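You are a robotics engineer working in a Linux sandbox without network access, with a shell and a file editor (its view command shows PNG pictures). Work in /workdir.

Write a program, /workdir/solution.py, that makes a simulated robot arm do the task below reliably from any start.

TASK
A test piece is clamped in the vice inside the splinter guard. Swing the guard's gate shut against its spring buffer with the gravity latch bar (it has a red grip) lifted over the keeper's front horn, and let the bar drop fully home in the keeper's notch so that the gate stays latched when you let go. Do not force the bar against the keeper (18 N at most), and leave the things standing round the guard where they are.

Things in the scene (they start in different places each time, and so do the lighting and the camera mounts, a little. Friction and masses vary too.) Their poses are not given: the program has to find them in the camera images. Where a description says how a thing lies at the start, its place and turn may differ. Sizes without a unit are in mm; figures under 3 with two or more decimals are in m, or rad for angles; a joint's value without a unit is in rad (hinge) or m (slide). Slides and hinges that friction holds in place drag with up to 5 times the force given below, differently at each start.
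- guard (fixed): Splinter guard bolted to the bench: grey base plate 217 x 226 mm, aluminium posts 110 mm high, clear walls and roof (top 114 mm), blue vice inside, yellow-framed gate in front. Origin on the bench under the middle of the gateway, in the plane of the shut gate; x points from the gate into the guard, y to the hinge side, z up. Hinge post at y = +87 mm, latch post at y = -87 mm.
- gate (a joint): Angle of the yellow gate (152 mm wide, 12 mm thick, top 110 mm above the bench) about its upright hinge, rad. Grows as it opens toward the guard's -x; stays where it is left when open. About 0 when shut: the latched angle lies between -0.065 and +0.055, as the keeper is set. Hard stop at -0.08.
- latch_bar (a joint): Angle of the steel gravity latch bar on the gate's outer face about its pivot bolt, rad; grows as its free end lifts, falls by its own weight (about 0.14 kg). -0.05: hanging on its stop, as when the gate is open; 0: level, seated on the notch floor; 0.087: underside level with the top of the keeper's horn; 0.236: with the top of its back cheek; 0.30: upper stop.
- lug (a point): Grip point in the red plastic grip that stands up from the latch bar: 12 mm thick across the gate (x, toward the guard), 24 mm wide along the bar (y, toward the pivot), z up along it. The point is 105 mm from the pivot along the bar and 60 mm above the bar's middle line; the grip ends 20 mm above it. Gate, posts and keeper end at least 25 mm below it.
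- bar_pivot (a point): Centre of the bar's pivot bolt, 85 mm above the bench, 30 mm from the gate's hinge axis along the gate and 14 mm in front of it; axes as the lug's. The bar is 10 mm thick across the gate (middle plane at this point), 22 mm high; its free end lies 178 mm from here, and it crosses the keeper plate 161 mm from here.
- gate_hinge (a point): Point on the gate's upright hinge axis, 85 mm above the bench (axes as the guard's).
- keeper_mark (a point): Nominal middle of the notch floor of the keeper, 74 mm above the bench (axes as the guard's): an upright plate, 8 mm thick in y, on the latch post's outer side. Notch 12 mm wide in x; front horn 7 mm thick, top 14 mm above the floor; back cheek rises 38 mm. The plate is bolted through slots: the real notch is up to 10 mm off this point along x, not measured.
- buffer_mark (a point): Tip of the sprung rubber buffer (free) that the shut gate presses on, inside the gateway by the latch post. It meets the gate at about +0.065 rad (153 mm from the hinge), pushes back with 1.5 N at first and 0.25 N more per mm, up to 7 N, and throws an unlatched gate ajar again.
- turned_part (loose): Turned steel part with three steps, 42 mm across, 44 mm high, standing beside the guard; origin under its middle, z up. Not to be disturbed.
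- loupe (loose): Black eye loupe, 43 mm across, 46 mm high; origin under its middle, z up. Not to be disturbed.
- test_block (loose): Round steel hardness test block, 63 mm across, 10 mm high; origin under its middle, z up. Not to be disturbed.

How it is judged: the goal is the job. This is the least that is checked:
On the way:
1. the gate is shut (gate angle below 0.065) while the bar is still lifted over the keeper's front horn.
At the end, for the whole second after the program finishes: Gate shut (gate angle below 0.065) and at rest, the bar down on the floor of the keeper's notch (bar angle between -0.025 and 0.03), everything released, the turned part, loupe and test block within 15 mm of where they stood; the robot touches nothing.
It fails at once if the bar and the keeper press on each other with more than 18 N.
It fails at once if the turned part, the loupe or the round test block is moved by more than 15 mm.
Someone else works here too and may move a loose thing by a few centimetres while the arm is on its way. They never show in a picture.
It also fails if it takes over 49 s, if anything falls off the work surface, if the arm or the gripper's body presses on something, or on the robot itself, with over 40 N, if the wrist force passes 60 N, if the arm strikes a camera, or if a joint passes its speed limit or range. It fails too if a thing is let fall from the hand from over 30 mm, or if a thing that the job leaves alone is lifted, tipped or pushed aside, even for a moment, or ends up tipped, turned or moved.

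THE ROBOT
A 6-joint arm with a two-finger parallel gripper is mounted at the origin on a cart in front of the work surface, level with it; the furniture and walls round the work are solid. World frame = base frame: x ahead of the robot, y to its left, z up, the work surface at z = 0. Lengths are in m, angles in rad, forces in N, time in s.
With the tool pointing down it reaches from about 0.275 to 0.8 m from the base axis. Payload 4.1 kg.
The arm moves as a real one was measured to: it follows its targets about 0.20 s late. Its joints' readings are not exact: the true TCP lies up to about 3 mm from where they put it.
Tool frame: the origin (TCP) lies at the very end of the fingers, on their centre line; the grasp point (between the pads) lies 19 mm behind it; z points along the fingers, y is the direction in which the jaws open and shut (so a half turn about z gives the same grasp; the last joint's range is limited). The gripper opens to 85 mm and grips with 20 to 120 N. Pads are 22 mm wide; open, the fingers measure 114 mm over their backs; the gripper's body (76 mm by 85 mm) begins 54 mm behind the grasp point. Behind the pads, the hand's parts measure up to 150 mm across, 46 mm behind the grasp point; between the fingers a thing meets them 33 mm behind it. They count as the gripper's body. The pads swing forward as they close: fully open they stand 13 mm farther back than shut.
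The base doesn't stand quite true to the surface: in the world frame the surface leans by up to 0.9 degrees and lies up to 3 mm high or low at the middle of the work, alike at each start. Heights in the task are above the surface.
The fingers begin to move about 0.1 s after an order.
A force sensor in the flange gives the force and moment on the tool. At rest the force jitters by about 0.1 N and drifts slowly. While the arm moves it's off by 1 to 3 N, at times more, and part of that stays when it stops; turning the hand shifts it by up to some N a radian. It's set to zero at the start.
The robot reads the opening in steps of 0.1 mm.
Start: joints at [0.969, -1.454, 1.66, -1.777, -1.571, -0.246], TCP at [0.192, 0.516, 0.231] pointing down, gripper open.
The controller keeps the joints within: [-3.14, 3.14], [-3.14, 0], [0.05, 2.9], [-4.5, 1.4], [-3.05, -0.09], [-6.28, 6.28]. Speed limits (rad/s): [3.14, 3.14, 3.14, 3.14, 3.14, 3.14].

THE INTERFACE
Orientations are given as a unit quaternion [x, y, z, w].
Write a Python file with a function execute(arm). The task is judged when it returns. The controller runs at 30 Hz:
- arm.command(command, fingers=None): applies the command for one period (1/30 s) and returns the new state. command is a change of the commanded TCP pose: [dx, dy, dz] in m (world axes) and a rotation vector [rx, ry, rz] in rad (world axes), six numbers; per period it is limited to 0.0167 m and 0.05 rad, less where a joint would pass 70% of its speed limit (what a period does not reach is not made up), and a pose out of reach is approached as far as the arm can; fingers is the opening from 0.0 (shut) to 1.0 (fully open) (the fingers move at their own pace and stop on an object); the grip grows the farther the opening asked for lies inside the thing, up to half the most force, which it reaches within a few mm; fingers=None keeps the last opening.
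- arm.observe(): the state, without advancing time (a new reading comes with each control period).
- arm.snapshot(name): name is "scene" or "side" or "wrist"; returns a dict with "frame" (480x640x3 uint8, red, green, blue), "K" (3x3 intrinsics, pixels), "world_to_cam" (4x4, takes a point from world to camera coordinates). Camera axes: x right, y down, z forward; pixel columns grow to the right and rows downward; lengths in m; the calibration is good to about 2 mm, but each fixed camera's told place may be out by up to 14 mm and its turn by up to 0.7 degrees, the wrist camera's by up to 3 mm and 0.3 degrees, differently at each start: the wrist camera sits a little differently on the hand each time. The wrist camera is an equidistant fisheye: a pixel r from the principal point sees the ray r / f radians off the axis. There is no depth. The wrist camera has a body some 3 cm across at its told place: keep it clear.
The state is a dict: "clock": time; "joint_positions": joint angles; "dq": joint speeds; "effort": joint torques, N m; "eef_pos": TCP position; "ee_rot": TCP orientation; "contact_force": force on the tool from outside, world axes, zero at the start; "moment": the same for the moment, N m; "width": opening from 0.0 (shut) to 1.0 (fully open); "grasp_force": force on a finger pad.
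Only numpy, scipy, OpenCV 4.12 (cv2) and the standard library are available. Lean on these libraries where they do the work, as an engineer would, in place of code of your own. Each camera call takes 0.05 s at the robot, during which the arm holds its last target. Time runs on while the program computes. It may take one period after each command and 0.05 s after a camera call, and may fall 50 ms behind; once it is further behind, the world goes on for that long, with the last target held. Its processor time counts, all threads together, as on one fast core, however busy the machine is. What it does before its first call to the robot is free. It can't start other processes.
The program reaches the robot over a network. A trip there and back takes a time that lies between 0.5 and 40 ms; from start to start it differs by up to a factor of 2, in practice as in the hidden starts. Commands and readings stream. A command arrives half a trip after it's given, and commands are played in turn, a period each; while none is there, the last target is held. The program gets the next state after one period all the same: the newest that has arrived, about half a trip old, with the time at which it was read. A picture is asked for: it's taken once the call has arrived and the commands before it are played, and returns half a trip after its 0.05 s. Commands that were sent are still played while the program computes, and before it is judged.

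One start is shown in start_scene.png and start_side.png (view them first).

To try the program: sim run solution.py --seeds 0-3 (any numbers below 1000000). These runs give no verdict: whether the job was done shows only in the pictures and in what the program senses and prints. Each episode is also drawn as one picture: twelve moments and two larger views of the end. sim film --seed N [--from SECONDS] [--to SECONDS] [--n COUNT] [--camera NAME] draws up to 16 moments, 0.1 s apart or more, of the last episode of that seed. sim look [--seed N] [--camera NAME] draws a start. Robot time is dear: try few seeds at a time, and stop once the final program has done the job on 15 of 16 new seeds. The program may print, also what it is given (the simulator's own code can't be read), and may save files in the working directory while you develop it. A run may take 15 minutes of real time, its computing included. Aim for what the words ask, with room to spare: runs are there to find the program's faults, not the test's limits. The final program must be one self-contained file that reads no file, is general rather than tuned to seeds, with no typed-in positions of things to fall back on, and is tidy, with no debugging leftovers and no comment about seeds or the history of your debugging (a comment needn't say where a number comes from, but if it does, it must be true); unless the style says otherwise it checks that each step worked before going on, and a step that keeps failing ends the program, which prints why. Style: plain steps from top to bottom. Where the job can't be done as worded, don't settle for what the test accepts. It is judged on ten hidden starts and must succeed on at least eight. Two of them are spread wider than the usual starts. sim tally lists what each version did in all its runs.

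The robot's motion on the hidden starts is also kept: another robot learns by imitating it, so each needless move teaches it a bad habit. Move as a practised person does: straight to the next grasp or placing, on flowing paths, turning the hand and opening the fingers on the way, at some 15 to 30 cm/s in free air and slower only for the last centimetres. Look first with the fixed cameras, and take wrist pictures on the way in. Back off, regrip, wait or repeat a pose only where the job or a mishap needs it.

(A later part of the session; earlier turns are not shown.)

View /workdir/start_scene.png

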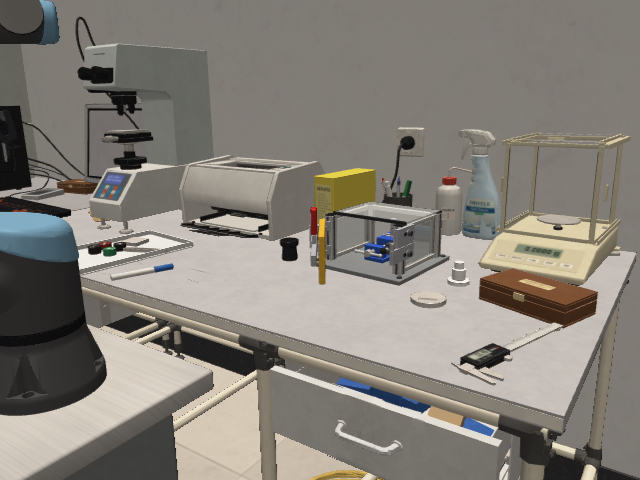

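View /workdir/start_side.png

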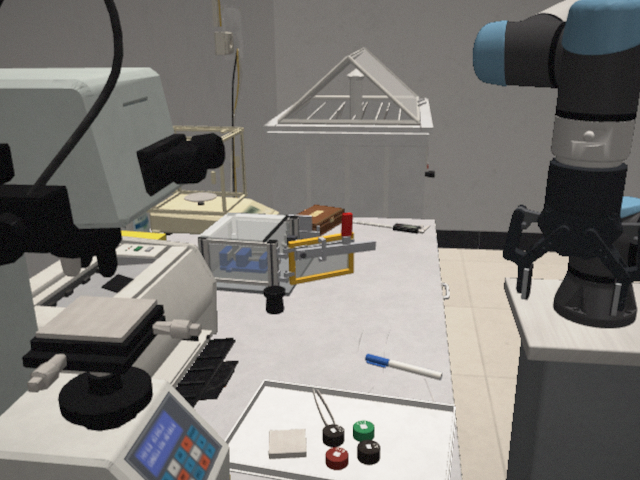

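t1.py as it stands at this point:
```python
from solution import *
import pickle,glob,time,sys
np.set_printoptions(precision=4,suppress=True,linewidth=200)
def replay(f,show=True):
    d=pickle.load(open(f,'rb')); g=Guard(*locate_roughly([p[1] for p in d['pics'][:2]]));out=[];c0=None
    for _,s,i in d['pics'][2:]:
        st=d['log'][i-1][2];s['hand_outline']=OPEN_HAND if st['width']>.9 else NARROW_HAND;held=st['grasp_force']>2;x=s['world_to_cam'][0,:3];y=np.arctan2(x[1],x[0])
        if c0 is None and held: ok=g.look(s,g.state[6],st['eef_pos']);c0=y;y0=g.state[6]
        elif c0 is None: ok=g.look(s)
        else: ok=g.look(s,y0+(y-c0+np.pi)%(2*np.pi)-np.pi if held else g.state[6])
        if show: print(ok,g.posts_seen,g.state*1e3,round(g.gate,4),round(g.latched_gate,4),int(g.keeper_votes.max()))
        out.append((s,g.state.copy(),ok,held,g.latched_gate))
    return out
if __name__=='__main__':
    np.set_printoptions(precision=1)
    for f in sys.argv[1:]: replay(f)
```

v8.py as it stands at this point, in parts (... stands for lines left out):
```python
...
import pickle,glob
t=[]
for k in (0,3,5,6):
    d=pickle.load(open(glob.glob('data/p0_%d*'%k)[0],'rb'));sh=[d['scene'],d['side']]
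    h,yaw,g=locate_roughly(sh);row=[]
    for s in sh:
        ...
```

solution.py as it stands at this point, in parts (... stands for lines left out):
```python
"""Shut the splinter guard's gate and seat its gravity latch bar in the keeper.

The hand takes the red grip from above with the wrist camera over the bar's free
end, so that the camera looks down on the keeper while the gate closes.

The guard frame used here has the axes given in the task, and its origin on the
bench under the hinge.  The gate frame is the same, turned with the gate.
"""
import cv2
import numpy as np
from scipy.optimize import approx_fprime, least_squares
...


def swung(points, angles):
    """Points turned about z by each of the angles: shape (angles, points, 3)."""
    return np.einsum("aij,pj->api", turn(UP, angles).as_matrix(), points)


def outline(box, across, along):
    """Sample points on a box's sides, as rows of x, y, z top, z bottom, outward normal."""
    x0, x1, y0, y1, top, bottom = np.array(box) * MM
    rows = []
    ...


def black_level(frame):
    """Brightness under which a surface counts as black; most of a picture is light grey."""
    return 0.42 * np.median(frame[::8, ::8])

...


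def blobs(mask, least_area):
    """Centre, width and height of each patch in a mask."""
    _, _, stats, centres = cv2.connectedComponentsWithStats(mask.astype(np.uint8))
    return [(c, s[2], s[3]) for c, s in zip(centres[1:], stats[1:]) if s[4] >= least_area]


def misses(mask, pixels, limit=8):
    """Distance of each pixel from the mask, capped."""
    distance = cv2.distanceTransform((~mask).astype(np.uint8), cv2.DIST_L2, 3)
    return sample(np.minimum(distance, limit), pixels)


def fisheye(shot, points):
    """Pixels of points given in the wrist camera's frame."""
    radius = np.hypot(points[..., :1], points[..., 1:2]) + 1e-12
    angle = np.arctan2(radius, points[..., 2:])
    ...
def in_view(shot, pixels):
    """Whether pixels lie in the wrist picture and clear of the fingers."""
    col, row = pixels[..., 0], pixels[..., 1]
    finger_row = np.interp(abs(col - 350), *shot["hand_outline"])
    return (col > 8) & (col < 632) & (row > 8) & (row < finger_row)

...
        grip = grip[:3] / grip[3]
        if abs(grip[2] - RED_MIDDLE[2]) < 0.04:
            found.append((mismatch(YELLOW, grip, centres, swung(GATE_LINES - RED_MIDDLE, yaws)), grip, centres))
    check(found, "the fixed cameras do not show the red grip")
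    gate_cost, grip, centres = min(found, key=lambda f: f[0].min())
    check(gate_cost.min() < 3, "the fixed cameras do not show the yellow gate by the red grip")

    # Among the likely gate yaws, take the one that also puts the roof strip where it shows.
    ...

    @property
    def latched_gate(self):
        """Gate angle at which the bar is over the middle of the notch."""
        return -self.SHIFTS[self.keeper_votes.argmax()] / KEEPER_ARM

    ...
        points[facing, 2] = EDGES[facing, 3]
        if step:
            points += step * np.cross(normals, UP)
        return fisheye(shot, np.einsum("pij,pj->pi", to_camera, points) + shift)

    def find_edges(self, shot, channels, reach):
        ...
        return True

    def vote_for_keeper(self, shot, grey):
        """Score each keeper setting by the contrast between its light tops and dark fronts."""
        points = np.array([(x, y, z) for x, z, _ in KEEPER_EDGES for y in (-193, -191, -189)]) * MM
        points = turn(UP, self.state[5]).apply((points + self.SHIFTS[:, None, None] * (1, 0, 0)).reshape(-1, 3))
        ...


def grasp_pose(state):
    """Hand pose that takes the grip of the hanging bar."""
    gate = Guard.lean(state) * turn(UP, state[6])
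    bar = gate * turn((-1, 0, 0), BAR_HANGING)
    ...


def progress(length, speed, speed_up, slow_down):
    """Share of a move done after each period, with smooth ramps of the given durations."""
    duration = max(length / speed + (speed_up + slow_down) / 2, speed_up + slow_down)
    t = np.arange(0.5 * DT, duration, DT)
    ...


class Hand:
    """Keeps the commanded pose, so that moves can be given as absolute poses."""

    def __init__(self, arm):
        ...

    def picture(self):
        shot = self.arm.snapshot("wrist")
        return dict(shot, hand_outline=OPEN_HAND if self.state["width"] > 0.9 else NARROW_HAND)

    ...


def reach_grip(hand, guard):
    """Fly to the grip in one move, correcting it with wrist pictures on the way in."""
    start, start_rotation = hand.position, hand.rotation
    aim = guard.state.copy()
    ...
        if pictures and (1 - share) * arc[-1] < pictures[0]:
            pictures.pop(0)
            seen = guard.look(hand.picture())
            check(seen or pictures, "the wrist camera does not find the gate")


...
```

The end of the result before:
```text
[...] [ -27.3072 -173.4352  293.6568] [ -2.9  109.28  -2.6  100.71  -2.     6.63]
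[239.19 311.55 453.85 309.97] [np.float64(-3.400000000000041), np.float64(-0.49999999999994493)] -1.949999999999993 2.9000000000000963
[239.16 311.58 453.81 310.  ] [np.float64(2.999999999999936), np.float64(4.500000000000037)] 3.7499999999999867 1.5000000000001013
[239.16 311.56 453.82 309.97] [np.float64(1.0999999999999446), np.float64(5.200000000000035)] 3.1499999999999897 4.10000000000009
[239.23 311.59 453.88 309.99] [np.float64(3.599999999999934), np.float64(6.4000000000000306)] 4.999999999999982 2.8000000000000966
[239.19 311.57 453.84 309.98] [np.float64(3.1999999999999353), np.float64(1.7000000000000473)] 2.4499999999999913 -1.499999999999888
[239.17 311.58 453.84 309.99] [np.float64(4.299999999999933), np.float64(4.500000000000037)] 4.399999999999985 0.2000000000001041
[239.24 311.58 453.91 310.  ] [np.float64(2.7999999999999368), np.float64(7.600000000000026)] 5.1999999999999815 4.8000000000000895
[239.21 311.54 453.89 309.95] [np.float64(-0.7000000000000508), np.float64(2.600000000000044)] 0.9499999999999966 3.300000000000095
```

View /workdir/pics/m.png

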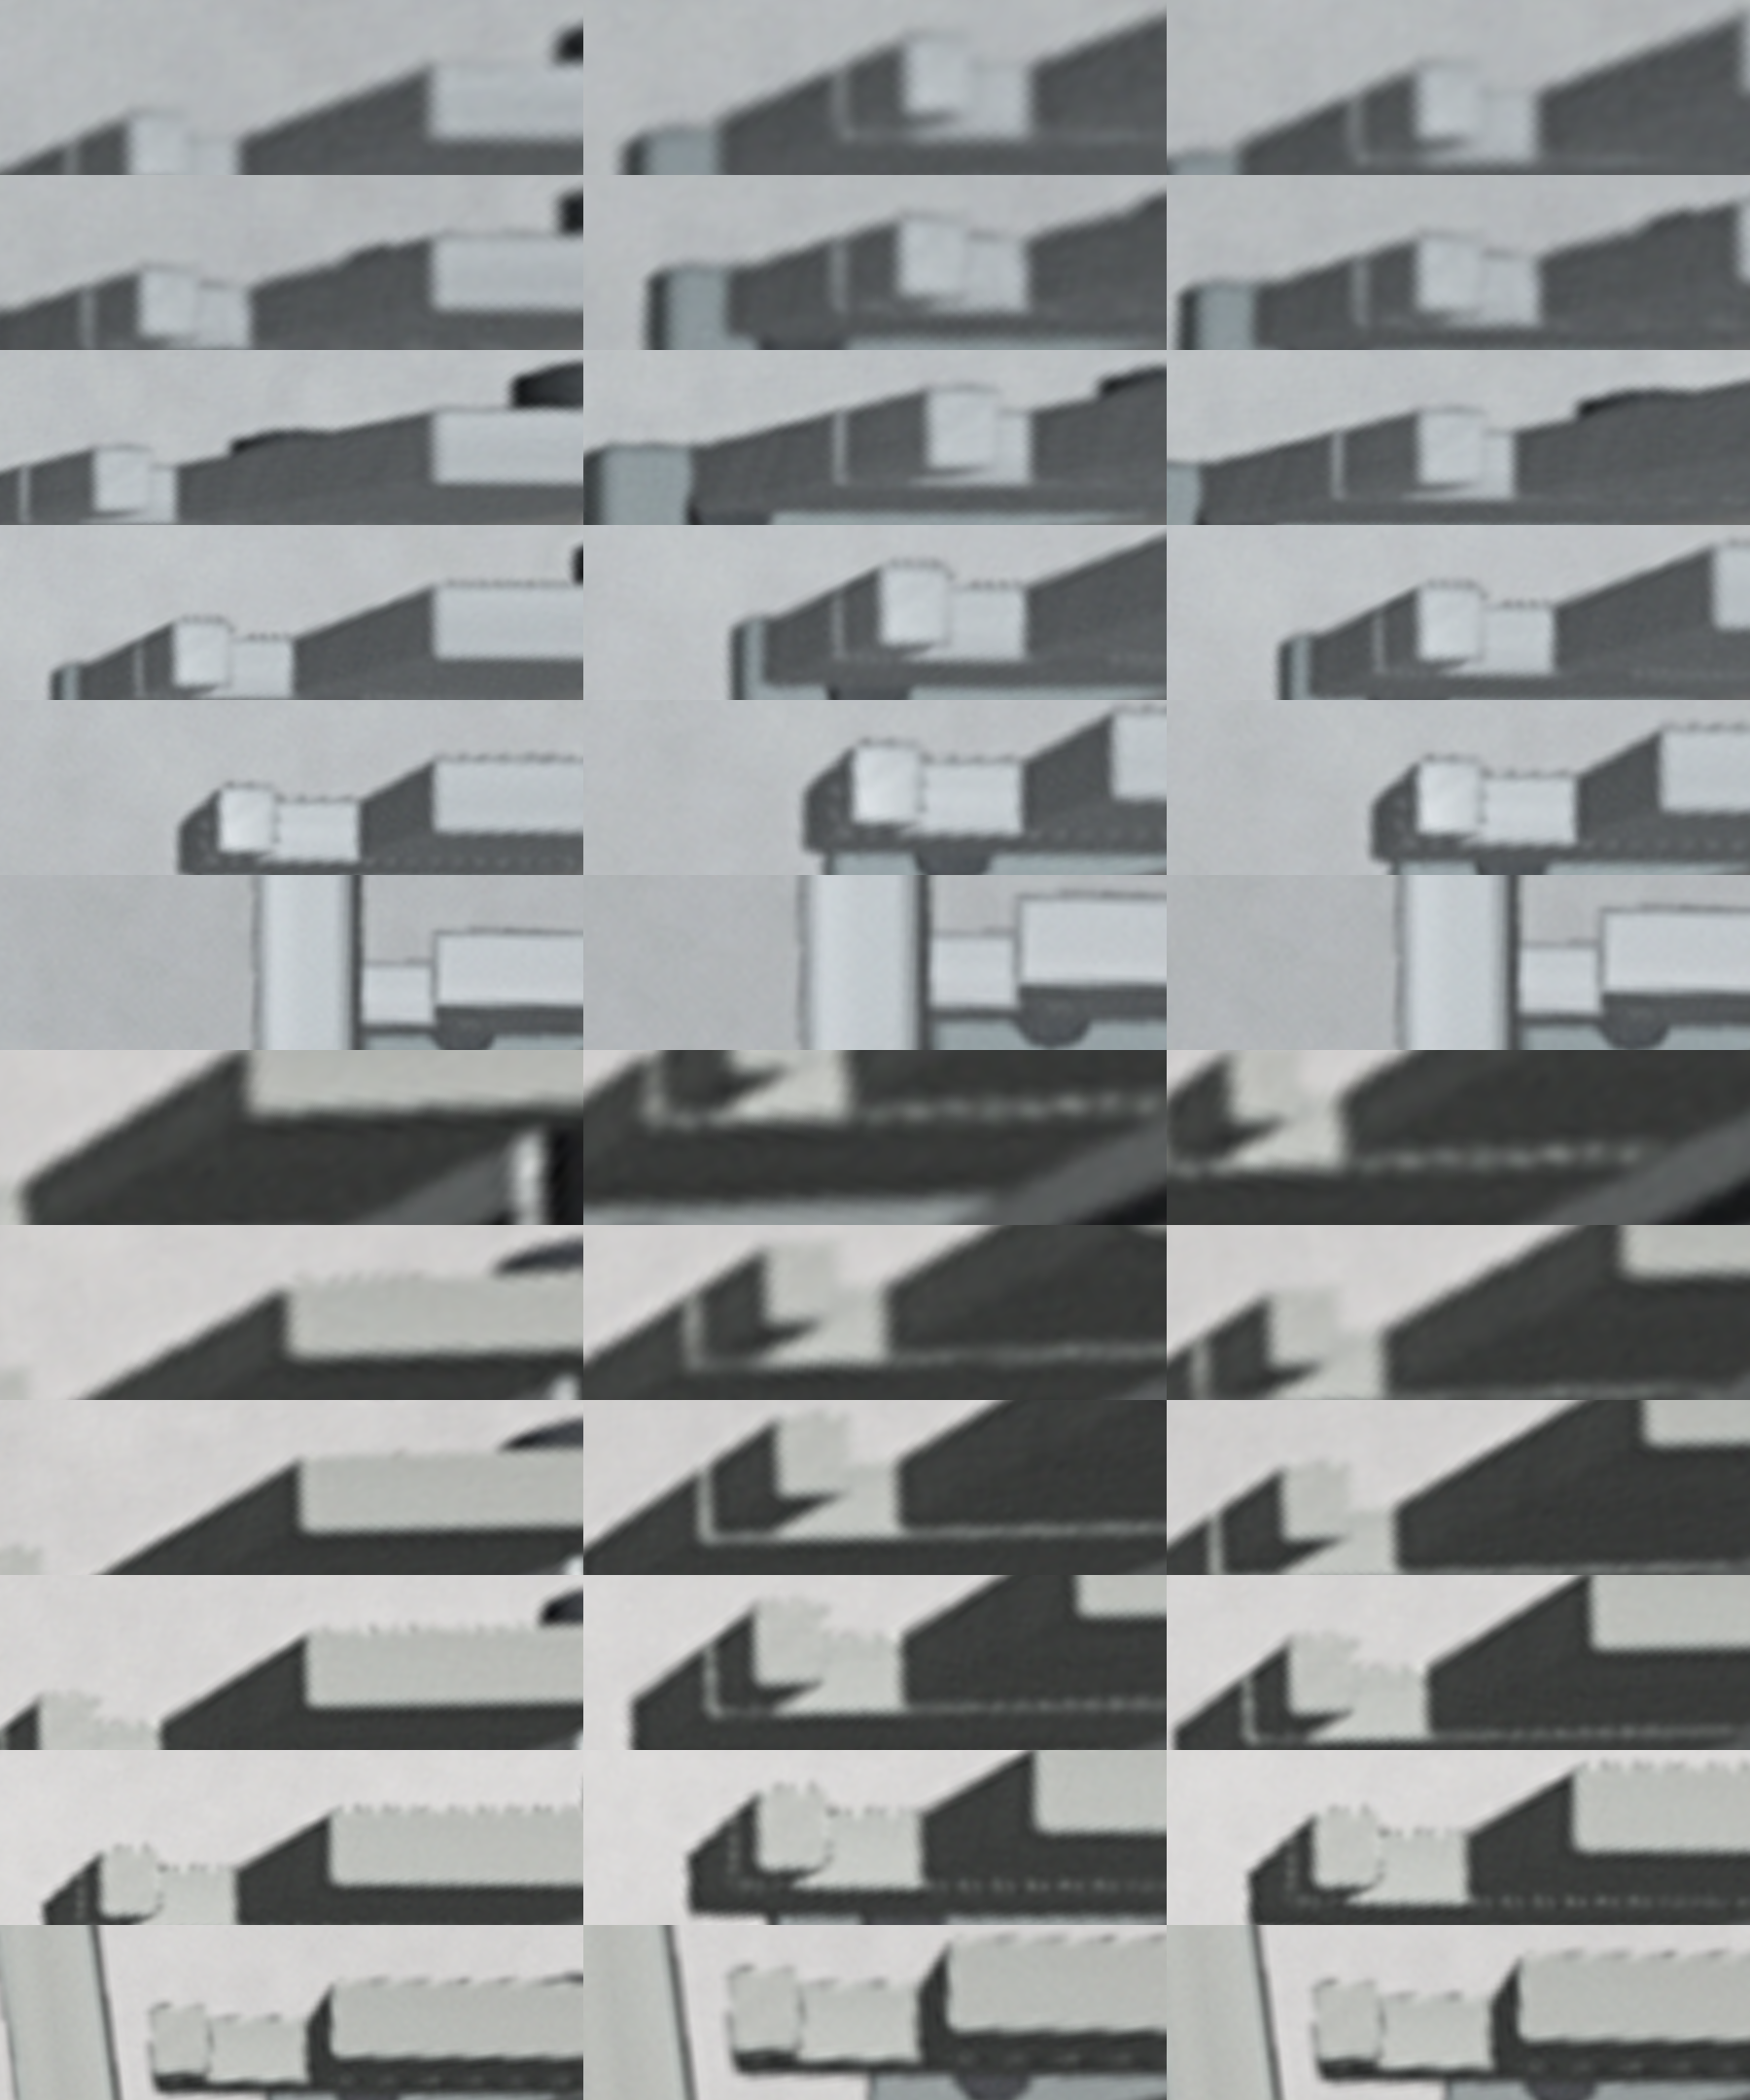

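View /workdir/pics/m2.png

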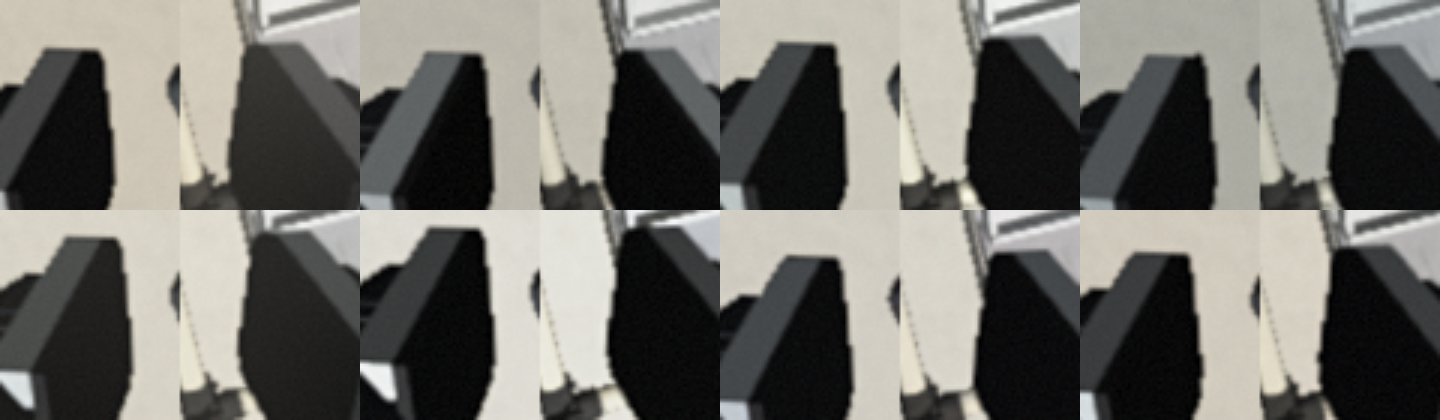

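```bash
cd /workdir; cat > solution.py <<'E'
"""Shut the splinter guard's gate and seat its gravity latch bar in the keeper.

The hand takes the red grip from above with the wrist camera over the bar's free
end, so that the camera looks down on the keeper while the gate closes.  The notch
is found in the pictures; the force sensor tells when the bar is on its floor.

The guard frame used here has the axes given in the task and its origin on the
bench under the hinge.  The gate frame is the same, turned with the gate.
"""
from collections import deque

import cv2
import numpy as np
from scipy.optimize import approx_fprime, least_squares
from scipy.spatial.transform import Rotation

cv2.setNumThreads(1)

DT = 1 / 30
MM = 1e-3
UP = np.array([0.0, 0.0, 1.0])

# Gate and latch.
PIVOT = np.array([-14, -30, 85]) * MM         # in the gate frame
GRIP = np.array([0, -105, 43]) * MM           # TCP from the pivot, in the bar's axes
RED_MIDDLE = np.array([-14, -137, 136]) * MM  # middle of the red grip, bar hanging
KEEPER_ARM = 191 * MM                         # hinge to keeper plate
BAR_AXIS = np.array([-1.0, 0.0, 0.0])
BAR_HANGING, BAR_LIFTED, BAR_OVER_HORN, BAR_IN_NOTCH = -0.05, 0.15, 0.115, 0.045
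GATE_CLEAR = 0.2                              # the bar cannot reach the keeper from here
HAND_ON_BAR = Rotation.from_matrix([[0, -1, 0], [-1, 0, 0], [0, 0, -1]])

# Outlines seen from above, in mm: x from, x to, y from, y to, z top, z bottom.
HINGE_CAP = (18.6, 37.2, -9.3, 9.3, 112.2, 111.3)
LATCH_CAP = (18.6, 37.2, -183.6, -165, 112.2, 111.3)
ROOF_STRIP = (42.1, 47.2, -179.5, 5.5, 115, 110.5)
GATE_RAIL = (-5.85, 5.85, -159.3, -8.3, 109, 109)

# Top and foot of the keeper's cheek and front of its horn, for a notch at its nominal
# place: x and z in mm, and +1 where the lighter face lies on the guard's side.
KEEPER_EDGES = np.array([(-7.6, 112, 1), (-7.45, 75.8, -1), (-26.25, 88, 1)])

# Hand.
OPEN_TIPS = np.array([(0, -43, -13), (0, 43, -13)]) * MM   # inner edges, in the tool frame
FINGERS_CLEAR, FINGERS_HOLD = 32 / 85, 11.2 / 85
# Where the hand begins in a wrist picture: columns from the jaws' middle, and rows.
OPEN_HAND = (85, 95, 160, 175, 260, 310), (385, 283, 283, 330, 335, 400)
NARROW_HAND = (95, 105, 160, 300), (272, 312, 318, 405)

# Layout of the estimate.  The last two say how the hand that the camera sees differs
# from the hand that the arm reports, in the tool frame.
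HINGE, LEAN, YAW, GATE_YAW = slice(0, 3), slice(3, 5), 5, 6
MOUNT_SHIFT, MOUNT_TURN = slice(7, 10), slice(10, 13)
# Starting values for what belongs to this cell and is the same at each start.
BENCH_HEIGHT, BENCH_LEAN, HAND_TWIST = 5 * MM, (0.002, -0.011), 0.015


class StepFailed(Exception):
    pass


def check(condition, reason):
    if not condition:
        raise StepFailed(reason)


# ---------------------------------------------------------------- geometry

def turn(axis, angle):
    return Rotation.from_rotvec(np.multiply.outer(angle, axis))


def swung(points, angles):
    """Points turned about z by each of the angles: shape (angles, points, 3)."""
    return points @ turn(UP, -angles).as_matrix()


def transform(matrix, points):
    return points @ matrix[:3, :3].T + matrix[:3, 3]


def rigid(rotation_vector, shift):
    matrix = np.eye(4)
    matrix[:3, :3], matrix[:3, 3] = cv2.Rodrigues(np.array(rotation_vector, float))[0], shift
    return matrix


def outline(box, across, along):
    """Sample points on a box's sides, as rows of x, y, z top, z bottom, outward normal."""
    x0, x1, y0, y1, top, bottom = np.array(box) * MM
    rows = []
    for x in np.linspace(x0, x1, across + 2)[1:-1]:
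        rows += [(x, y0, top, bottom, 0, -1, 0), (x, y1, top, bottom, 0, 1, 0)]
    for y in np.linspace(y0, y1, along + 2)[1:-1]:
        rows += [(x0, y, top, bottom, -1, 0, 0), (x1, y, top, bottom, 1, 0, 0)]
    return np.array(rows)


BLACK_EDGES = np.vstack([outline(HINGE_CAP, 4, 4), outline(LATCH_CAP, 5, 5), outline(ROOF_STRIP, 1, 20)])
EDGES = np.vstack([BLACK_EDGES, outline(GATE_RAIL, 3, 30)])
ON_GATE = np.arange(len(EDGES)) >= len(BLACK_EDGES)

# Centre lines of the black roof strip and of the yellow frame's members.
STRIP_LINE = np.linspace((44.6, 2, 114), (44.6, -176, 114), 20) * MM
RAIL_LINE = np.linspace((0, -15, 108), (0, -153, 108), 30) * MM
FRAME_LINES = np.vstack([np.linspace(a, b, 10) for a, b in (
    ((0, -15, 105), (0, -153, 105)), ((0, -15, 20), (0, -153, 20)),
    ((0, -15, 20), (0, -15, 60)), ((0, -153, 20), (0, -153, 60)))]) * MM


def lean(estimate):
    return Rotation.from_rotvec([*estimate[LEAN], 0])


def grasp_pose(estimate):
    """Hand pose that takes the grip of the hanging bar."""
    gate = lean(estimate) * turn(UP, estimate[GATE_YAW])
    bar = gate * turn(BAR_AXIS, BAR_HANGING)
    position = estimate[HINGE] + gate.apply(PIVOT) + bar.apply(GRIP)
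    return position, bar * HAND_ON_BAR * turn(UP, estimate[MOUNT_TURN][2])


def yaw_in_hand(estimate, position):
    """Yaw that the gate has when its grip is held with the TCP at `position`."""
    x, y, _ = lean(estimate).apply(position - estimate[HINGE], inverse=True)
    yaw = np.arctan2(x, -y) - np.arcsin(PIVOT[0] / np.hypot(x, y))
    return estimate[YAW] + (yaw - estimate[YAW] + np.pi) % (2 * np.pi) - np.pi


def held_pose(estimate, grasp, gate_yaw, bar):
    """The grasp pose, carried about the bar's pivot and the gate's hinge to the given angles."""
    position, rotation = grasp
    hinge, grasp_yaw = estimate[HINGE], yaw_in_hand(estimate, position)
    gate = lean(estimate) * turn(UP, grasp_yaw)
    pivot = hinge + gate.apply(PIVOT)
    lift = turn(gate.apply(BAR_AXIS), bar - BAR_HANGING)
    swing = turn(gate.apply(UP), gate_yaw - grasp_yaw)
    return hinge + swing.apply(pivot + lift.apply(position - pivot) - hinge), swing * lift * rotation


# ---------------------------------------------------------------- pictures

RED, YELLOW, BLACK = range(3)


def black_level(frame):
    """Brightness under which a surface counts as black; most of a picture is light grey."""
    return 0.42 * np.median(frame[::8, ::8])


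def colour_masks(frame):
    hue, sat, val = cv2.split(cv2.cvtColor(frame, cv2.COLOR_RGB2HSV))
    red = ((hue < 5) | (hue > 172)) & (sat > 110) & (val > 45)
    yellow = (hue >= 15) & (hue <= 25) & (sat > 110) & (val > 60)
    return red, yellow, val < black_level(frame)


def grey_of(shot):
    return cv2.cvtColor(shot["frame"], cv2.COLOR_RGB2GRAY).astype(np.float32)


def blobs(mask, least_area):
    """Centre, width and height of each patch in a mask."""
    _, _, stats, centres = cv2.connectedComponentsWithStats(mask.astype(np.uint8))
    return [(c, s[2], s[3]) for c, s in zip(centres[1:], stats[1:]) if s[4] >= least_area]


def sample(image, pixels):
    return cv2.remap(image, pixels.astype(np.float32), None, cv2.INTER_CUBIC, borderMode=cv2.BORDER_REPLICATE)


def misses(mask, pixels):
    """Distance of each pixel from the mask, capped."""
    distance = cv2.distanceTransform((~mask).astype(np.uint8), cv2.DIST_L2, 3)
    return sample(np.minimum(distance, 8), pixels)


def pinhole(shot, points):
    image = transform(shot["world_to_cam"], points) @ shot["K"].T
    return image[..., :2] / image[..., 2:]


def fisheye(shot, points):
    """Pixels of points given in the wrist camera's frame."""
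    radius = np.hypot(points[..., :1], points[..., 1:2]) + 1e-12
    angle = np.arctan2(radius, points[..., 2:])
    return shot["K"][:2, 2] + shot["K"][0, 0] * points[..., :2] * angle / radius


def in_view(shot, pixels):
    """Whether pixels lie in the wrist picture and clear of the hand."""
    col, row = pixels[..., 0], pixels[..., 1]
    return (col > 8) & (col < 632) & (row > 8) & (row < np.interp(abs(col - 350), *shot["hand_outline"]))


def best_on_mask(shot, candidates, lines, worst):
    """The candidate whose lines lie best on their masks in a wrist picture, or None.

    `lines` holds pairs of a mask and the line's pixels for each candidate.
    """
    cost = 0
    for mask, pixels in lines:
        shown = in_view(shot, pixels)
        count = shown.sum(axis=1)
        mean = (misses(mask, pixels) * shown).sum(axis=1) / np.maximum(count, 1)
        cost = cost + np.where(count >= 0.3 * shown.shape[1], mean, np.inf)
    return np.median(candidates[cost < cost.min() + 0.1]) if cost.min() < worst else None


def locate_roughly(shots):
    """Hinge place on the bench, guard yaw and gate yaw from the two fixed cameras."""
    masks = [colour_masks(shot["frame"]) for shot in shots]
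    upright = [[c for c, width, height in blobs(mask[RED], 50) if height > 1.2 * width] for mask in masks]
    matrices = [shot["K"] @ shot["world_to_cam"][:3] for shot in shots]

    def mismatch(colour, grip, centres, offsets):
        # Each view is aligned on the grip, which cancels most of its mounting error.
        return sum(misses(mask[colour], pinhole(shot, grip + offsets) - pinhole(shot, grip) + centre)
                   for shot, mask, centre in zip(shots, masks, centres)).mean(axis=1) / 2

    yaws = np.arange(-np.pi, np.pi, 0.025)
    found = []
    for centres in [(a, b) for a in upright[0] for b in upright[1]]:
        grip = cv2.triangulatePoints(*matrices, *centres).ravel()
        grip = grip[:3] / grip[3]
        if abs(grip[2] - RED_MIDDLE[2]) < 0.04:
            found.append((mismatch(YELLOW, grip, centres, swung(FRAME_LINES - RED_MIDDLE, yaws)), grip, centres))
    check(found, "the fixed cameras do not show the red grip")
    gate_cost, grip, centres = min(found, key=lambda f: f[0].min())
    check(gate_cost.min() < 4, "the fixed cameras do not show the yellow gate by the red grip")

    # Among the likely gate yaws, take the one that also puts the roof strip where it shows.
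    likely = gate_cost.argsort()[:16]
    openings = np.arange(0.15, 1.8, 0.025)
    strips = swung((swung(STRIP_LINE, openings) - RED_MIDDLE).reshape(-1, 3), yaws[likely])
    cost = mismatch(BLACK, grip, centres, strips.reshape(-1, len(STRIP_LINE), 3)).reshape(len(likely), -1)
    i, j = np.unravel_index((cost + gate_cost[likely, None]).argmin(), cost.shape)
    gate_yaw = yaws[likely[i]]
    return (grip - turn(UP, gate_yaw).apply(RED_MIDDLE))[:2], gate_yaw + openings[j], gate_yaw


class Guard:
    """Estimate of the guard, its gate and its keeper, refined with each wrist picture."""

    SPREAD = np.array([.02, .02, .003, .003, .003, .2, .2, .002, .0003, .001, .003, .003, .004])
    DRIFT = np.array([.0003, .0003, .0003, 0, 0, .001, .001, 0, 0, 0, 0, 0, 0])
    KEEPER_SHIFTS = np.arange(-13, 13.01, 0.1) * MM

    def __init__(self, place, yaw, gate_yaw):
        self.estimate = np.r_[place, BENCH_HEIGHT, BENCH_LEAN, yaw, gate_yaw, np.zeros(5), -HAND_TWIST]
        self.covariance = np.diag(self.SPREAD ** 2)
        self.gate_seen = self.posts_seen = False
        self.keeper_votes = np.zeros(len(self.KEEPER_SHIFTS))
        self.tool_to_camera = None

    @property
    def gate_angle(self):
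        return self.estimate[YAW] - self.estimate[GATE_YAW]

    @property
    def keeper_seen(self):
        return self.keeper_votes.max() > 25

    @property
    def latched_angle(self):
        """Gate angle at which the bar is over the middle of the notch."""
        return -self.KEEPER_SHIFTS[self.keeper_votes.argmax()] / KEEPER_ARM

    def calibrate(self, shot, position, rotation):
        """Find how the wrist camera sits from the open fingertips, the hand being at rest."""
        self.tool_to_camera = shot["world_to_cam"] @ rigid(rotation.as_rotvec(), position)
        grey, offsets = grey_of(shot), np.arange(-15, 15, 0.1)

        def tip_pixels(shift):
            return fisheye(shot, transform(self.tool_to_camera, OPEN_TIPS + (0, *shift)))

        columns = []
        for pixel, inward in zip(tip_pixels((0, 0)), (1, -1)):
            patch = pixel + np.stack(np.meshgrid(inward * offsets, np.arange(-3, 8)), axis=-1)
            profile = np.minimum(sample(grey, patch), 2 * black_level(shot["frame"])).mean(axis=0)
            columns.append(pixel[0] + inward * offsets[10 + (profile[20:] - profile[:-20]).argmax()])
        shift = least_squares(lambda s: tip_pixels(s)[:, 0] - columns, (0, 0)).x
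        self.estimate[MOUNT_SHIFT] = np.clip((0, *shift), -4 * MM, 4 * MM)

    def hand_position(self, shot):
        """Where the arm reported the TCP when a wrist picture was taken."""
        return np.linalg.solve(shot["world_to_cam"], self.tool_to_camera)[:3, 3]

    def view(self, shot, estimate):
        """Transform to the camera from a frame at the hinge that leans with the bench."""
        world_to_tool = np.linalg.solve(self.tool_to_camera, shot["world_to_cam"])
        return (self.tool_to_camera @ rigid(estimate[MOUNT_TURN], estimate[MOUNT_SHIFT])
                @ world_to_tool @ rigid([*estimate[LEAN], 0], estimate[HINGE]))

    def project(self, shot, points):
        return fisheye(shot, transform(self.view(shot, self.estimate), points))

    def edge_pixels(self, shot, estimate, slide=0.0):
        """Pixels of the outline samples, moved by `slide` along their edges."""
        view = self.view(shot, estimate)
        axes = (view[:3, :3] @ turn(UP, estimate[[YAW, GATE_YAW]]).as_matrix())[ON_GATE.astype(int)]
        points, normals = EDGES[:, :3].copy(), EDGES[:, 4:]
        facing = ((-view[:3, 3] @ axes - points) * normals).sum(axis=1) > 0
        points[facing, 2] = EDGES[facing, 3]
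        points += slide * normals[:, [1, 0, 2]] * (1, -1, 0)
        return fisheye(shot, np.einsum("pij,pj->pi", axes, points) + view[:3, 3])

    def find_edges(self, shot, grey, yellowness, reach):
        """The strongest step from black or yellow to the outside, near each outline sample."""
        pixels = self.edge_pixels(shot, self.estimate)
        along = self.edge_pixels(shot, self.estimate, MM) - pixels
        normals = along[:, ::-1] * (1, -1) / np.linalg.norm(along, axis=1, keepdims=True)
        offsets = np.arange(-reach - 1, reach + 1.01, 0.125)
        lines = pixels[:, None] + normals[:, None] * offsets[:, None]
        profile = np.where(ON_GATE[:, None], sample(yellowness, lines), -sample(grey, lines))
        drop = profile[:, :-16] - profile[:, 16:]
        drop[~ON_GATE[:, None] & (profile[:, :-16] < -black_level(shot["frame"]))] = 0
        best = drop.argmax(axis=1)
        found = pixels + normals * offsets[8 + best, None]
        good = (drop.max(axis=1) > 30) & (best > 0) & (best < drop.shape[1] - 1)
        return found, normals, good & in_view(shot, pixels) & in_view(shot, found)

    def acquire_gate(self, shot):
        """Move the rough estimate onto the red grip and the yellow rail, if both show well."""
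        red, yellow, _ = colour_masks(shot["frame"])
        grip = turn(UP, self.estimate[GATE_YAW]).apply(RED_MIDDLE)
        expected = self.project(shot, grip)
        near = [c for c, _, _ in blobs(red, 150) if np.linalg.norm(c - expected) < 70 and in_view(shot, c + (0, 20))]
        if not near:
            return False
        centre = min(near, key=lambda c: np.linalg.norm(c - expected))
        grip[:2] = least_squares(lambda xy: self.project(shot, np.r_[xy, grip[2]]) - centre, grip[:2]).x
        yaws = self.estimate[GATE_YAW] + np.arange(-0.25, 0.25, 0.01)
        rail = self.project(shot, grip + swung(RAIL_LINE - RED_MIDDLE, yaws))
        yaw = best_on_mask(shot, yaws, [(yellow | red, rail)], 1.5)
        if yaw is not None:
            self.estimate[GATE_YAW] = yaw
            self.estimate[HINGE] += grip - turn(UP, yaw).apply(RED_MIDDLE)
        return yaw is not None

    def acquire_posts(self, shot, grey):
        """Turn the rough estimate onto the black strip along the light roof, if it shows well."""
        yaws = self.estimate[YAW] + np.arange(-0.2, 0.2, 0.005)
        strip = self.project(shot, swung(STRIP_LINE, yaws))
        roof = self.project(shot, swung(STRIP_LINE[1:-1] + (7 * MM, 0, 0), yaws))
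        black = black_level(shot["frame"])
        yaw = best_on_mask(shot, yaws, [(grey < black, strip), (grey > 2 * black, roof)], 0.6)
        if yaw is not None:
            self.estimate[YAW] = yaw
        return yaw is not None

    def fit_edges(self, shot, grey, usable):
        """Fit the outlines to a picture; returns the samples that agree and the new covariance."""
        yellowness = shot["frame"][..., 0].astype(np.float32) - shot["frame"][..., 2]
        prior, information = self.estimate.copy(), np.linalg.inv(self.covariance)
        for reach in (9, 3, 2):
            found, normals, good = self.find_edges(shot, grey, yellowness, reach)
            good &= usable

            def errors(estimate):
                return ((self.edge_pixels(shot, estimate) - found) * normals).sum(axis=1)

            # Gauss-Newton step, reweighted so that stray edges count for little.
            error, jacobian = errors(self.estimate), approx_fprime(self.estimate, errors, 1e-6)
            step = np.zeros_like(prior)
            for scale in np.geomspace(reach, 0.6, 5):
                weighted = jacobian.T * 2 * good / (1 + ((error + jacobian @ step) / scale) ** 2)
                hessian = information + weighted @ jacobian
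                step = -np.linalg.solve(hessian, information @ (self.estimate - prior) + weighted @ error)
            self.estimate = self.estimate + step
        return good & (abs(error + jacobian @ step) < 1), np.linalg.inv(hessian)

    def vote_for_keeper(self, shot, grey):
        """Score each keeper setting by the contrast between its light tops and dark fronts."""
        points = np.array([(x * MM, y * MM - KEEPER_ARM, z * MM) for x, z, _ in KEEPER_EDGES for y in (-2, 0, 2)])
        points = points + self.KEEPER_SHIFTS[:, None, None] * (1, 0, 0)
        pixels = self.project(shot, points @ turn(UP, self.estimate[YAW]).as_matrix().T)
        inward = pixels[-1] - pixels[0]
        inward /= np.linalg.norm(inward, axis=1, keepdims=True)
        cheek_width = (pixels[:, 1] - pixels[:, 4]) @ inward[1]
        if in_view(shot, pixels).all() and cheek_width.min() > 3:
            contrast = sample(grey, pixels + inward) - sample(grey, pixels - inward)
            self.keeper_votes += (contrast * np.repeat(KEEPER_EDGES[:, 2], 3)).mean(axis=1)

    def look(self, shot, gate_yaw=None):
        """Take in a wrist picture, with a guess at the yaw of a gate that has moved.

        Returns whether the gate, and whether the posts, were found in it.
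        """
        before, grey = self.estimate.copy(), grey_of(shot)
        if not (self.gate_seen or self.acquire_gate(shot)):
            return False, False
        self.covariance += np.diag(self.DRIFT ** 2)
        if gate_yaw is not None:
            self.estimate[GATE_YAW] = gate_yaw
            self.covariance[GATE_YAW, GATE_YAW] += 0.05 ** 2
        agreeing, covariance = self.fit_edges(shot, grey, ON_GATE | (self.posts_seen or self.acquire_posts(shot, grey)))
        if agreeing[ON_GATE].sum() < (8 if self.gate_seen else 20):
            self.estimate = before
            return False, False
        self.covariance, self.gate_seen = covariance, True
        posts = agreeing[~ON_GATE].sum() >= 15
        if posts:
            self.posts_seen = True
            self.vote_for_keeper(shot, grey)
        return True, posts


# ---------------------------------------------------------------- motion

def ease(u):
    u = np.clip(u, 0, 1)
    return u * u * (3 - 2 * u)


def progress(length, speed, speed_up, slow_down):
    """Share of a move done after each period, with smooth ramps of the given durations."""
    duration = max(length / speed + (speed_up + slow_down) / 2, speed_up + slow_down)
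    t = np.arange(0.5 * DT, duration, DT)
    done = np.cumsum(ease(t / speed_up) * ease((duration - t) / slow_down))
    return done / done[-1]


def approach_curve(start, goal, rotation):
    """Points of a curve that arches over and comes down on the goal from the hinge side."""
    to_hinge = rotation.apply((-1, 0, 0))
    controls = np.array([start, start + 0.4 * (goal - start) + 0.12 * UP,
                         goal + 0.23 * UP + 0.05 * to_hinge, goal + 0.13 * UP, goal])
    u = np.linspace(0, 1, 200)[:, None]
    return (np.array([1, 4, 6, 4, 1]) * u ** np.arange(5) * (1 - u) ** np.arange(4, -1, -1)) @ controls


class Hand:
    """Keeps the commanded pose, so that moves can be given as absolute poses."""

    def __init__(self, arm):
        self.arm = arm
        self.state = arm.observe()
        self.position = np.array(self.state["eef_pos"])
        self.rotation = Rotation.from_quat(self.state["ee_rot"])
        self.forces = deque([self.state["contact_force"]] * 14, maxlen=14)

    @property
    def opening(self):
        return self.state["width"] * 85 * MM

    def force_rise(self):
        """Change of the wrist force over the last third of a second; leaves out slow drift."""
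        forces = np.array(self.forces)
        return forces[-2:].mean(axis=0) - forces[:5].mean(axis=0)

    def step(self, position, rotation, fingers=None):
        move, spin = position - self.position, (rotation * self.rotation.inv()).as_rotvec()
        share = 1 / max(1, np.linalg.norm(move) / 0.015, np.linalg.norm(spin) / 0.047)
        self.state = self.arm.command(np.r_[move, spin] * share, fingers)
        self.forces.append(self.state["contact_force"])
        self.position = self.position + move * share
        self.rotation = Rotation.from_rotvec(spin * share) * self.rotation

    def hold(self, periods, fingers=None):
        for _ in range(periods):
            self.step(self.position, self.rotation, fingers)

    def move_to(self, position, rotation, speed):
        start, start_rotation = self.position, self.rotation
        spin = (rotation * start_rotation.inv()).as_rotvec()
        for share in progress(np.linalg.norm(position - start), speed, 0.3, 0.3):
            self.step(start + share * (position - start), Rotation.from_rotvec(share * spin) * start_rotation)

    def picture(self):
        shot = self.arm.snapshot("wrist")
        return dict(shot, hand_outline=OPEN_HAND if self.state["width"] > 0.9 else NARROW_HAND)


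class Latch:
    """The held latch bar: moves the hand by gate yaw and bar angle."""

    def __init__(self, hand, guard):
        self.hand, self.guard = hand, guard
        self.grasp = hand.position, hand.rotation
        self.aim = guard.estimate.copy()
        self.yaw, self.bar = yaw_in_hand(self.aim, hand.position), BAR_HANGING

    def step(self, yaw, bar):
        self.aim += 0.3 * (self.guard.estimate - self.aim)
        self.yaw, self.bar = yaw, bar
        self.hand.step(*held_pose(self.aim, self.grasp, yaw, bar))

    def glide(self, yaw, bar, periods):
        start = np.array([self.yaw, self.bar])
        for share in ease(np.arange(1, periods + 1) / periods):
            self.step(*(start + share * ((yaw, bar) - start)))

    def look(self):
        """Swing left to the notch and the hand's gate yaw in a new picture; None if not seen."""
        shot = self.hand.picture()
        position = self.guard.hand_position(shot)
        _, posts = self.guard.look(shot, yaw_in_hand(self.guard.estimate, position))
        if not (posts and self.guard.keeper_seen):
            return None
        return self.guard.gate_angle - self.guard.latched_angle, yaw_in_hand(self.guard.estimate, position)


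# ---------------------------------------------------------------- the job

def reach_grip(hand, guard):
    """Fly to the grip in one move, correcting it with wrist pictures on the way in."""
    start, start_rotation = hand.position, hand.rotation
    aim = guard.estimate.copy()
    goal, first_rotation = grasp_pose(aim)
    spin = (first_rotation * start_rotation.inv()).as_rotvec()
    turning = progress(np.linalg.norm(spin), 1.25, 0.4, 0.6)
    curve = approach_curve(start, goal, first_rotation)
    arc = np.r_[0, np.cumsum(np.linalg.norm(np.diff(curve, axis=0), axis=1))]
    speed = min(0.28, (arc[-1] - 0.06) / (len(turning) * DT))
    pictures = [0.17, 0.115, 0.07]
    for i, share in enumerate(progress(arc[-1], speed, 0.5, 1.1)):
        aim += 0.25 * (guard.estimate - aim)
        goal, rotation = grasp_pose(aim)
        position = [np.interp(share * arc[-1], arc, axis) for axis in approach_curve(start, goal, rotation).T]
        turned = Rotation.from_rotvec(spin * turning[min(i, len(turning) - 1)]) * start_rotation
        hand.step(np.array(position), rotation * first_rotation.inv() * turned, 1.0 if pictures else FINGERS_CLEAR)
        if pictures and (1 - share) * arc[-1] < pictures[0]:
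            pictures.pop(0)
            guard.look(hand.picture())
            check(pictures or guard.gate_seen, "the wrist camera does not find the gate")


def close_on_grip(hand):
    """Close the fingers lightly; returns whether they hold something as thick as the grip."""
    hand.hold(2)
    for _ in range(30):
        hand.hold(1, FINGERS_HOLD)
        if hand.state["grasp_force"] > 5 and hand.opening < 14 * MM:
            return True
    return False


def take_grip(hand, guard):
    for _ in range(2):
        if close_on_grip(hand):
            return Latch(hand, guard)
        hand.hold(12, 1.0)
        hand.move_to(hand.position + 0.08 * UP, hand.rotation, 0.2)
        guard.gate_seen = False
        guard.covariance = np.diag(guard.SPREAD ** 2)
        check(guard.look(hand.picture())[0], "the grip was missed and the gate is not found again")
        hand.move_to(*grasp_pose(guard.estimate), 0.12)
    check(close_on_grip(hand), "the fingers keep missing the grip")
    return Latch(hand, guard)


def swing_shut(latch):
    """Lift the bar while swinging the gate, and stop with the bar over the notch."""
    guard, hand = latch.guard, latch.hand
    start = latch.yaw
    room = max(guard.gate_angle - GATE_CLEAR, 0.01)
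    pictures = [angle for angle in (0.55, 0.32) if angle < guard.gate_angle - 0.15] + [0.14]
    goal, rate, time = start + guard.gate_angle - 0.1, 0.0, 0.0
    while goal - latch.yaw > 0.001:
        time += DT
        left = goal - latch.yaw
        rate = min(rate + 1.8 * DT, 0.9, np.sqrt(2.4 * left), 7 * left + 0.02)
        lifted = ease(max(time / 0.6, (latch.yaw - start) / room))
        latch.step(latch.yaw + rate * DT, BAR_HANGING + lifted * (BAR_LIFTED - BAR_HANGING))
        check(np.linalg.norm(hand.force_rise()) < 25, "something blocks the gate")
        check(hand.state["grasp_force"] > 1, "the grip has slipped from the fingers")
        if pictures and guard.estimate[YAW] - latch.yaw < pictures[0]:
            pictures.pop(0)
            seen = latch.look()
            if seen:
                goal = sum(seen) - 0.001
    check(guard.keeper_seen, "the wrist camera does not find the keeper")


def centre_over_notch(latch):
    """Bring the bar down to just over the horn; returns the gate yaw that centres it."""
    latch.glide(latch.yaw, BAR_OVER_HORN, 9)
    for _ in range(4):
        seen = latch.look()
        if seen:
            left = seen[0]
            if abs(left) < 0.006:
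                return latch.yaw + left
            latch.glide(latch.yaw + 0.9 * left, latch.bar, 6 + int(abs(left) * 200))
        latch.hand.hold(6)
    raise StepFailed("the bar cannot be brought over the notch")


def lower_bar(latch, yaw):
    """Lower the bar, ever slower, until it rests on something; returns whether that is the floor."""
    rate = 0.0
    while latch.bar > -0.035:
        rate = min(rate + 0.5 * DT, max(1.6 * latch.bar - 0.01, 0.025))
        latch.step(latch.yaw + 0.5 * (yaw - latch.yaw), latch.bar - rate * DT)
        if latch.hand.force_rise()[2] > (2 if latch.bar < 0.025 else 4):
            return latch.bar < BAR_IN_NOTCH
    raise StepFailed("the bar does not meet the notch floor")


def seat_bar(latch):
    for nudge in (0, 0.004, -0.004):
        if lower_bar(latch, centre_over_notch(latch) + nudge):
            return
        latch.glide(latch.yaw, BAR_LIFTED, 12)
    raise StepFailed("the bar keeps catching on the keeper")


def let_go(hand, guard):
    """Open the fingers, rise clear, and see that the gate has stayed latched."""
    for _ in range(30):
        hand.hold(1, FINGERS_CLEAR)
        if hand.opening > 18 * MM:
            break
    check(hand.opening > 18 * MM, "the fingers do not open")
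    hand.move_to(hand.position + 0.07 * UP, hand.rotation, 0.2)
    check(all(guard.look(hand.picture(), guard.estimate[GATE_YAW])), "the shut gate cannot be seen")
    check(abs(guard.gate_angle - guard.latched_angle) < 0.012, "the gate has sprung open again")


def execute(arm):
    try:
        hand = Hand(arm)
        fixed_shots, wrist_shot = [arm.snapshot("scene"), arm.snapshot("side")], hand.picture()
        guard = Guard(*locate_roughly(fixed_shots))
        guard.calibrate(wrist_shot, hand.position, hand.rotation)
        reach_grip(hand, guard)
        latch = take_grip(hand, guard)
        swing_shut(latch)
        seat_bar(latch)
        let_go(hand, guard)
        print(f"Gate latched at {guard.gate_angle:+.3f} rad.")
    except StepFailed as reason:
        print(f"Stopped: {reason}.")
E
cat >> logwrap.py <<'E'
_look=Guard.look
def _l(s,shot,gate_yaw=None):
    r=_look(s,shot,gate_yaw)
    print(int(r[0]),int(r[1]),np.round(s.estimate*1e3,1),'gate %.4f latched %.4f votes %d'%(s.gate_angle,s.latched_angle,s.keeper_votes.max()), '' if gate_yaw is None else 'hand-gate %.4f'%(yaw_in_hand(s.estimate,s.hand_position(shot))-s.estimate[6]))
    return r
Guard.look=_l
_lb=lower_bar
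def lower_bar(latch,yaw):
    r=_lb(latch,yaw); print('lowered',r,'bar %.4f'%latch.bar,'t %.2f'%latch.hand.state['clock']); return r
E
cat > t1.py <<'E'
from solution import *
import pickle,glob,time,sys
np.set_printoptions(precision=1,suppress=True,linewidth=200)
def replay(f,show=True,start=None):
    d=pickle.load(open(f,'rb')); g=Guard(*locate_roughly([p[1] for p in d['pics'][:2]]));out=[];was=False
    pics=d['pics'][2:]
    if pics[0][2]==0: start=pics.pop(0)[1]
    g.calibrate(start,d['s0']['eef_pos'],Rotation.from_quat(d['s0']['ee_rot']))
    if show: print(g.estimate*1e3)
    for _,s,i in pics:
        st=d['log'][i-1][2];s['hand_outline']=OPEN_HAND if st['width']>.9 else NARROW_HAND;held=st['grasp_force']>2;was|=held
        t=time.process_time()
        ok=g.look(s,yaw_in_hand(g.estimate,g.hand_position(s)) if held else g.estimate[6] if was else None)
        if show: print(ok,g.estimate*1e3,round(g.gate_angle,4),round(g.latched_angle,4),int(g.keeper_votes.max()),'%.4f'%(yaw_in_hand(g.estimate,g.hand_position(s))-g.estimate[6]),'%.3f'%(time.process_time()-t))
        out.append((s,g.estimate.copy(),ok,held,g.latched_angle))
    return out
if __name__=='__main__':
    for f in sys.argv[1:]: replay(f)
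E
python3 - <<'E' | cut -c1-190 | awk 'NR<10||(NR>24&&NR<38)||NR>58'
from t1 import *
for f,k in (('data/r_533773.pkl',3),('data/r_546981.pkl',7)):
    replay(f,True,pickle.load(open(glob.glob('data/p0_%d*'%k)[0],'rb'))['wrist'])
E
```

```text
[  663.9    11.5     5.      2.    -11.   -416.6 -1066.6     0.      2.1    -0.8     0.      0.    -15. ]
(True, np.True_) [  655.7     8.9     5.5     1.6   -10.6  -415.9 -1079.     -0.      2.1    -0.9     0.4     0.4   -15. ] 0.6631 -0.0372 70 -0.7328 0.073
(True, np.True_) [  656.5    11.7     6.7     2.2   -10.2  -407.4 -1069.     -1.      2.     -0.9     0.4     2.8    -5.2] 0.6616 -0.0372 134 -0.3970 0.036
(True, np.True_) [  657.7    12.8     6.4     1.7   -11.   -404.9 -1064.3    -1.1     2.     -0.9     1.6     4.3    -1.1] 0.6594 -0.0372 209 -0.1196 0.033
(False, False) [  657.7    12.8     6.4     1.7   -11.   -404.9 -1064.3    -1.1     2.     -0.9     1.6     4.3    -1.1] 0.6594 -0.0372 209 -0.0233 0.029
(False, False) [  657.7    12.8     6.4     1.7   -11.   -404.9 -1064.3    -1.1     2.     -0.9     1.6     4.3    -1.1] 0.6594 -0.0372 209 -0.0232 0.027
(True, np.True_) [ 658.5   13.4    6.1    1.9  -11.5 -404.4 -879.8   -0.9    2.    -1.2    2.2    5.1   -0.2] 0.4754 -0.0377 290 0.0020 0.028
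(True, np.True_) [ 658.9   13.8    5.6    2.   -11.6 -402.8 -668.7   -0.8    1.9   -1.3    2.5    4.6    0.9] 0.2658 -0.0377 380 0.0018 0.028
(True, np.True_) [ 658.9   14.4    5.6    2.1  -11.4 -401.1 -397.7   -0.7    1.8   -1.3    2.4    4.3    2.1] -0.0035 -0.0377 380 0.0024 0.027
(True, np.True_) [ 658.5   14.4    5.8    3.1   -9.5 -398.8 -356.9   -0.8    1.8   -1.3    1.1    3.7    1.9] -0.0419 -0.0377 380 0.0033 0.028
(True, np.True_) [ 658.5   14.4    5.8    3.2   -9.5 -398.8 -356.7   -0.8    1.8   -1.3    1.1    3.7    1.9] -0.0421 -0.0377 380 0.0032 0.031
(True, np.True_) [ 658.5   14.4    5.9    3.2   -9.4 -398.7 -356.7   -0.8    1.8   -1.3    1.     3.7    1.9] -0.042 -0.0377 380 0.0039 0.027
(True, np.True_) [ 658.5   14.3    5.8    3.3   -9.2 -398.5 -356.1   -0.8    1.8   -1.5    0.8    3.5    1.9] -0.0424 -0.0377 380 0.0043 0.027
(True, np.True_) [ 658.3   14.3    6.     3.5   -9.  -398.8 -365.9   -0.9    1.8   -1.5    0.7    3.4    2. ] -0.0329 -0.0377 380 0.0197 0.031
(True, np.True_) [ 658.3   14.7    5.9    3.1   -8.5 -398.  -365.6   -0.8    1.8   -1.5    0.6    2.     2.4] -0.0324 -0.0377 380 0.0243 0.030
[  635.7    70.8     5.      2.    -11.   -416.6 -1391.6     0.      0.4    -1.1     0.      0.    -15. ]
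(False, False) [  635.7    70.8     5.      2.    -11.   -416.6 -1391.6     0.      0.4    -1.1     0.      0.    -15. ] 0.975 0.0681 0 -0.5422 0.010
(False, False) [  635.7    70.8     5.      2.    -11.   -416.6 -1391.6     0.      0.4    -1.1     0.      0.    -15. ] 0.975 0.0681 0 -0.3025 0.080
(True, np.False_) [  629.8    65.3     4.7     2.    -11.   -416.6 -1404.8     0.      0.4    -1.1    -0.      0.    -15. ] 0.9882 0.0681 0 -0.0949 0.079
(True, np.False_) [  630.1    65.5     5.2     2.    -10.9  -416.6 -1411.4     0.      0.4    -1.2     0.      1.6   -14.6] 0.9948 0.0681 0 0.0009 0.049
(True, np.False_) [  631.     65.9     3.6     2.    -11.3  -416.6 -1274.7     0.1     0.4    -1.3     0.3     2.2   -13.6] 0.8581 0.0681 0 0.0008 0.044
(True, np.False_) [  630.9    66.8     3.1     2.    -11.4  -416.6 -1043.7    -0.3     0.3    -1.4     0.8     2.    -12.1] 0.6271 0.0681 0 0.0016 0.035
(True, np.True_) [ 632.6   68.6    4.3    2.5  -14.3 -450.4 -520.6    0.6    0.1   -1.5    2.6   -0.    -6.4] 0.0702 0.0173 92 0.0029 0.045
(True, np.True_) [ 632.6   68.6    4.3    2.6  -14.3 -450.4 -517.5    0.6    0.1   -1.5    2.7   -0.1   -6.4] 0.0671 0.0173 92 0.0029 0.032
(True, np.True_) [ 632.6   68.6    4.3    2.6  -14.4 -450.3 -514.7    0.6    0.1   -1.5    2.7   -0.1   -6.4] 0.0644 0.0173 92 0.0030 0.036
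(True, np.True_) [ 632.6   68.6    4.4    2.6  -14.5 -450.4 -512.6    0.6    0.1   -1.5    2.8   -0.1   -6.4] 0.0623 0.0173 92 0.0032 0.037
(True, np.True_) [ 632.6   68.6    4.4    2.7  -14.5 -450.4 -509.6    0.6    0.1   -1.5    2.8   -0.2   -6.4] 0.0592 0.0173 92 0.0032 0.024
(True, np.True_) [ 632.5   68.6    4.4    2.7  -14.5 -450.2 -509.3    0.6    0.1   -1.5    2.8   -0.2   -6.4] 0.0591 0.0173 92 0.0033 0.026
(True, np.True_) [ 632.5   68.7    4.4    2.7  -14.6 -450.2 -515.     0.6    0.1   -1.5    2.8   -0.2   -6.4] 0.0647 0.0173 92 0.0026 0.043
(True, np.True_) [ 632.5   68.6    4.3    2.6  -14.5 -450.2 -515.7    0.7    0.1   -1.6    2.8   -0.2   -6.5] 0.0655 0.0173 92 0.0033 0.026
(True, np.True_) [ 632.6   68.4    4.5    2.5  -14.4 -450.  -515.6    0.6    0.1   -1.6    2.7   -0.1   -6.4] 0.0656 0.0173 92 -0.0075 0.033
(True, np.True_) [ 632.4   68.5    4.6    2.4  -14.4 -450.  -516.4    0.6    0.1   -1.6    1.6   -0.6   -6.5] 0.0664 0.0173 92 0.0018 0.043
```

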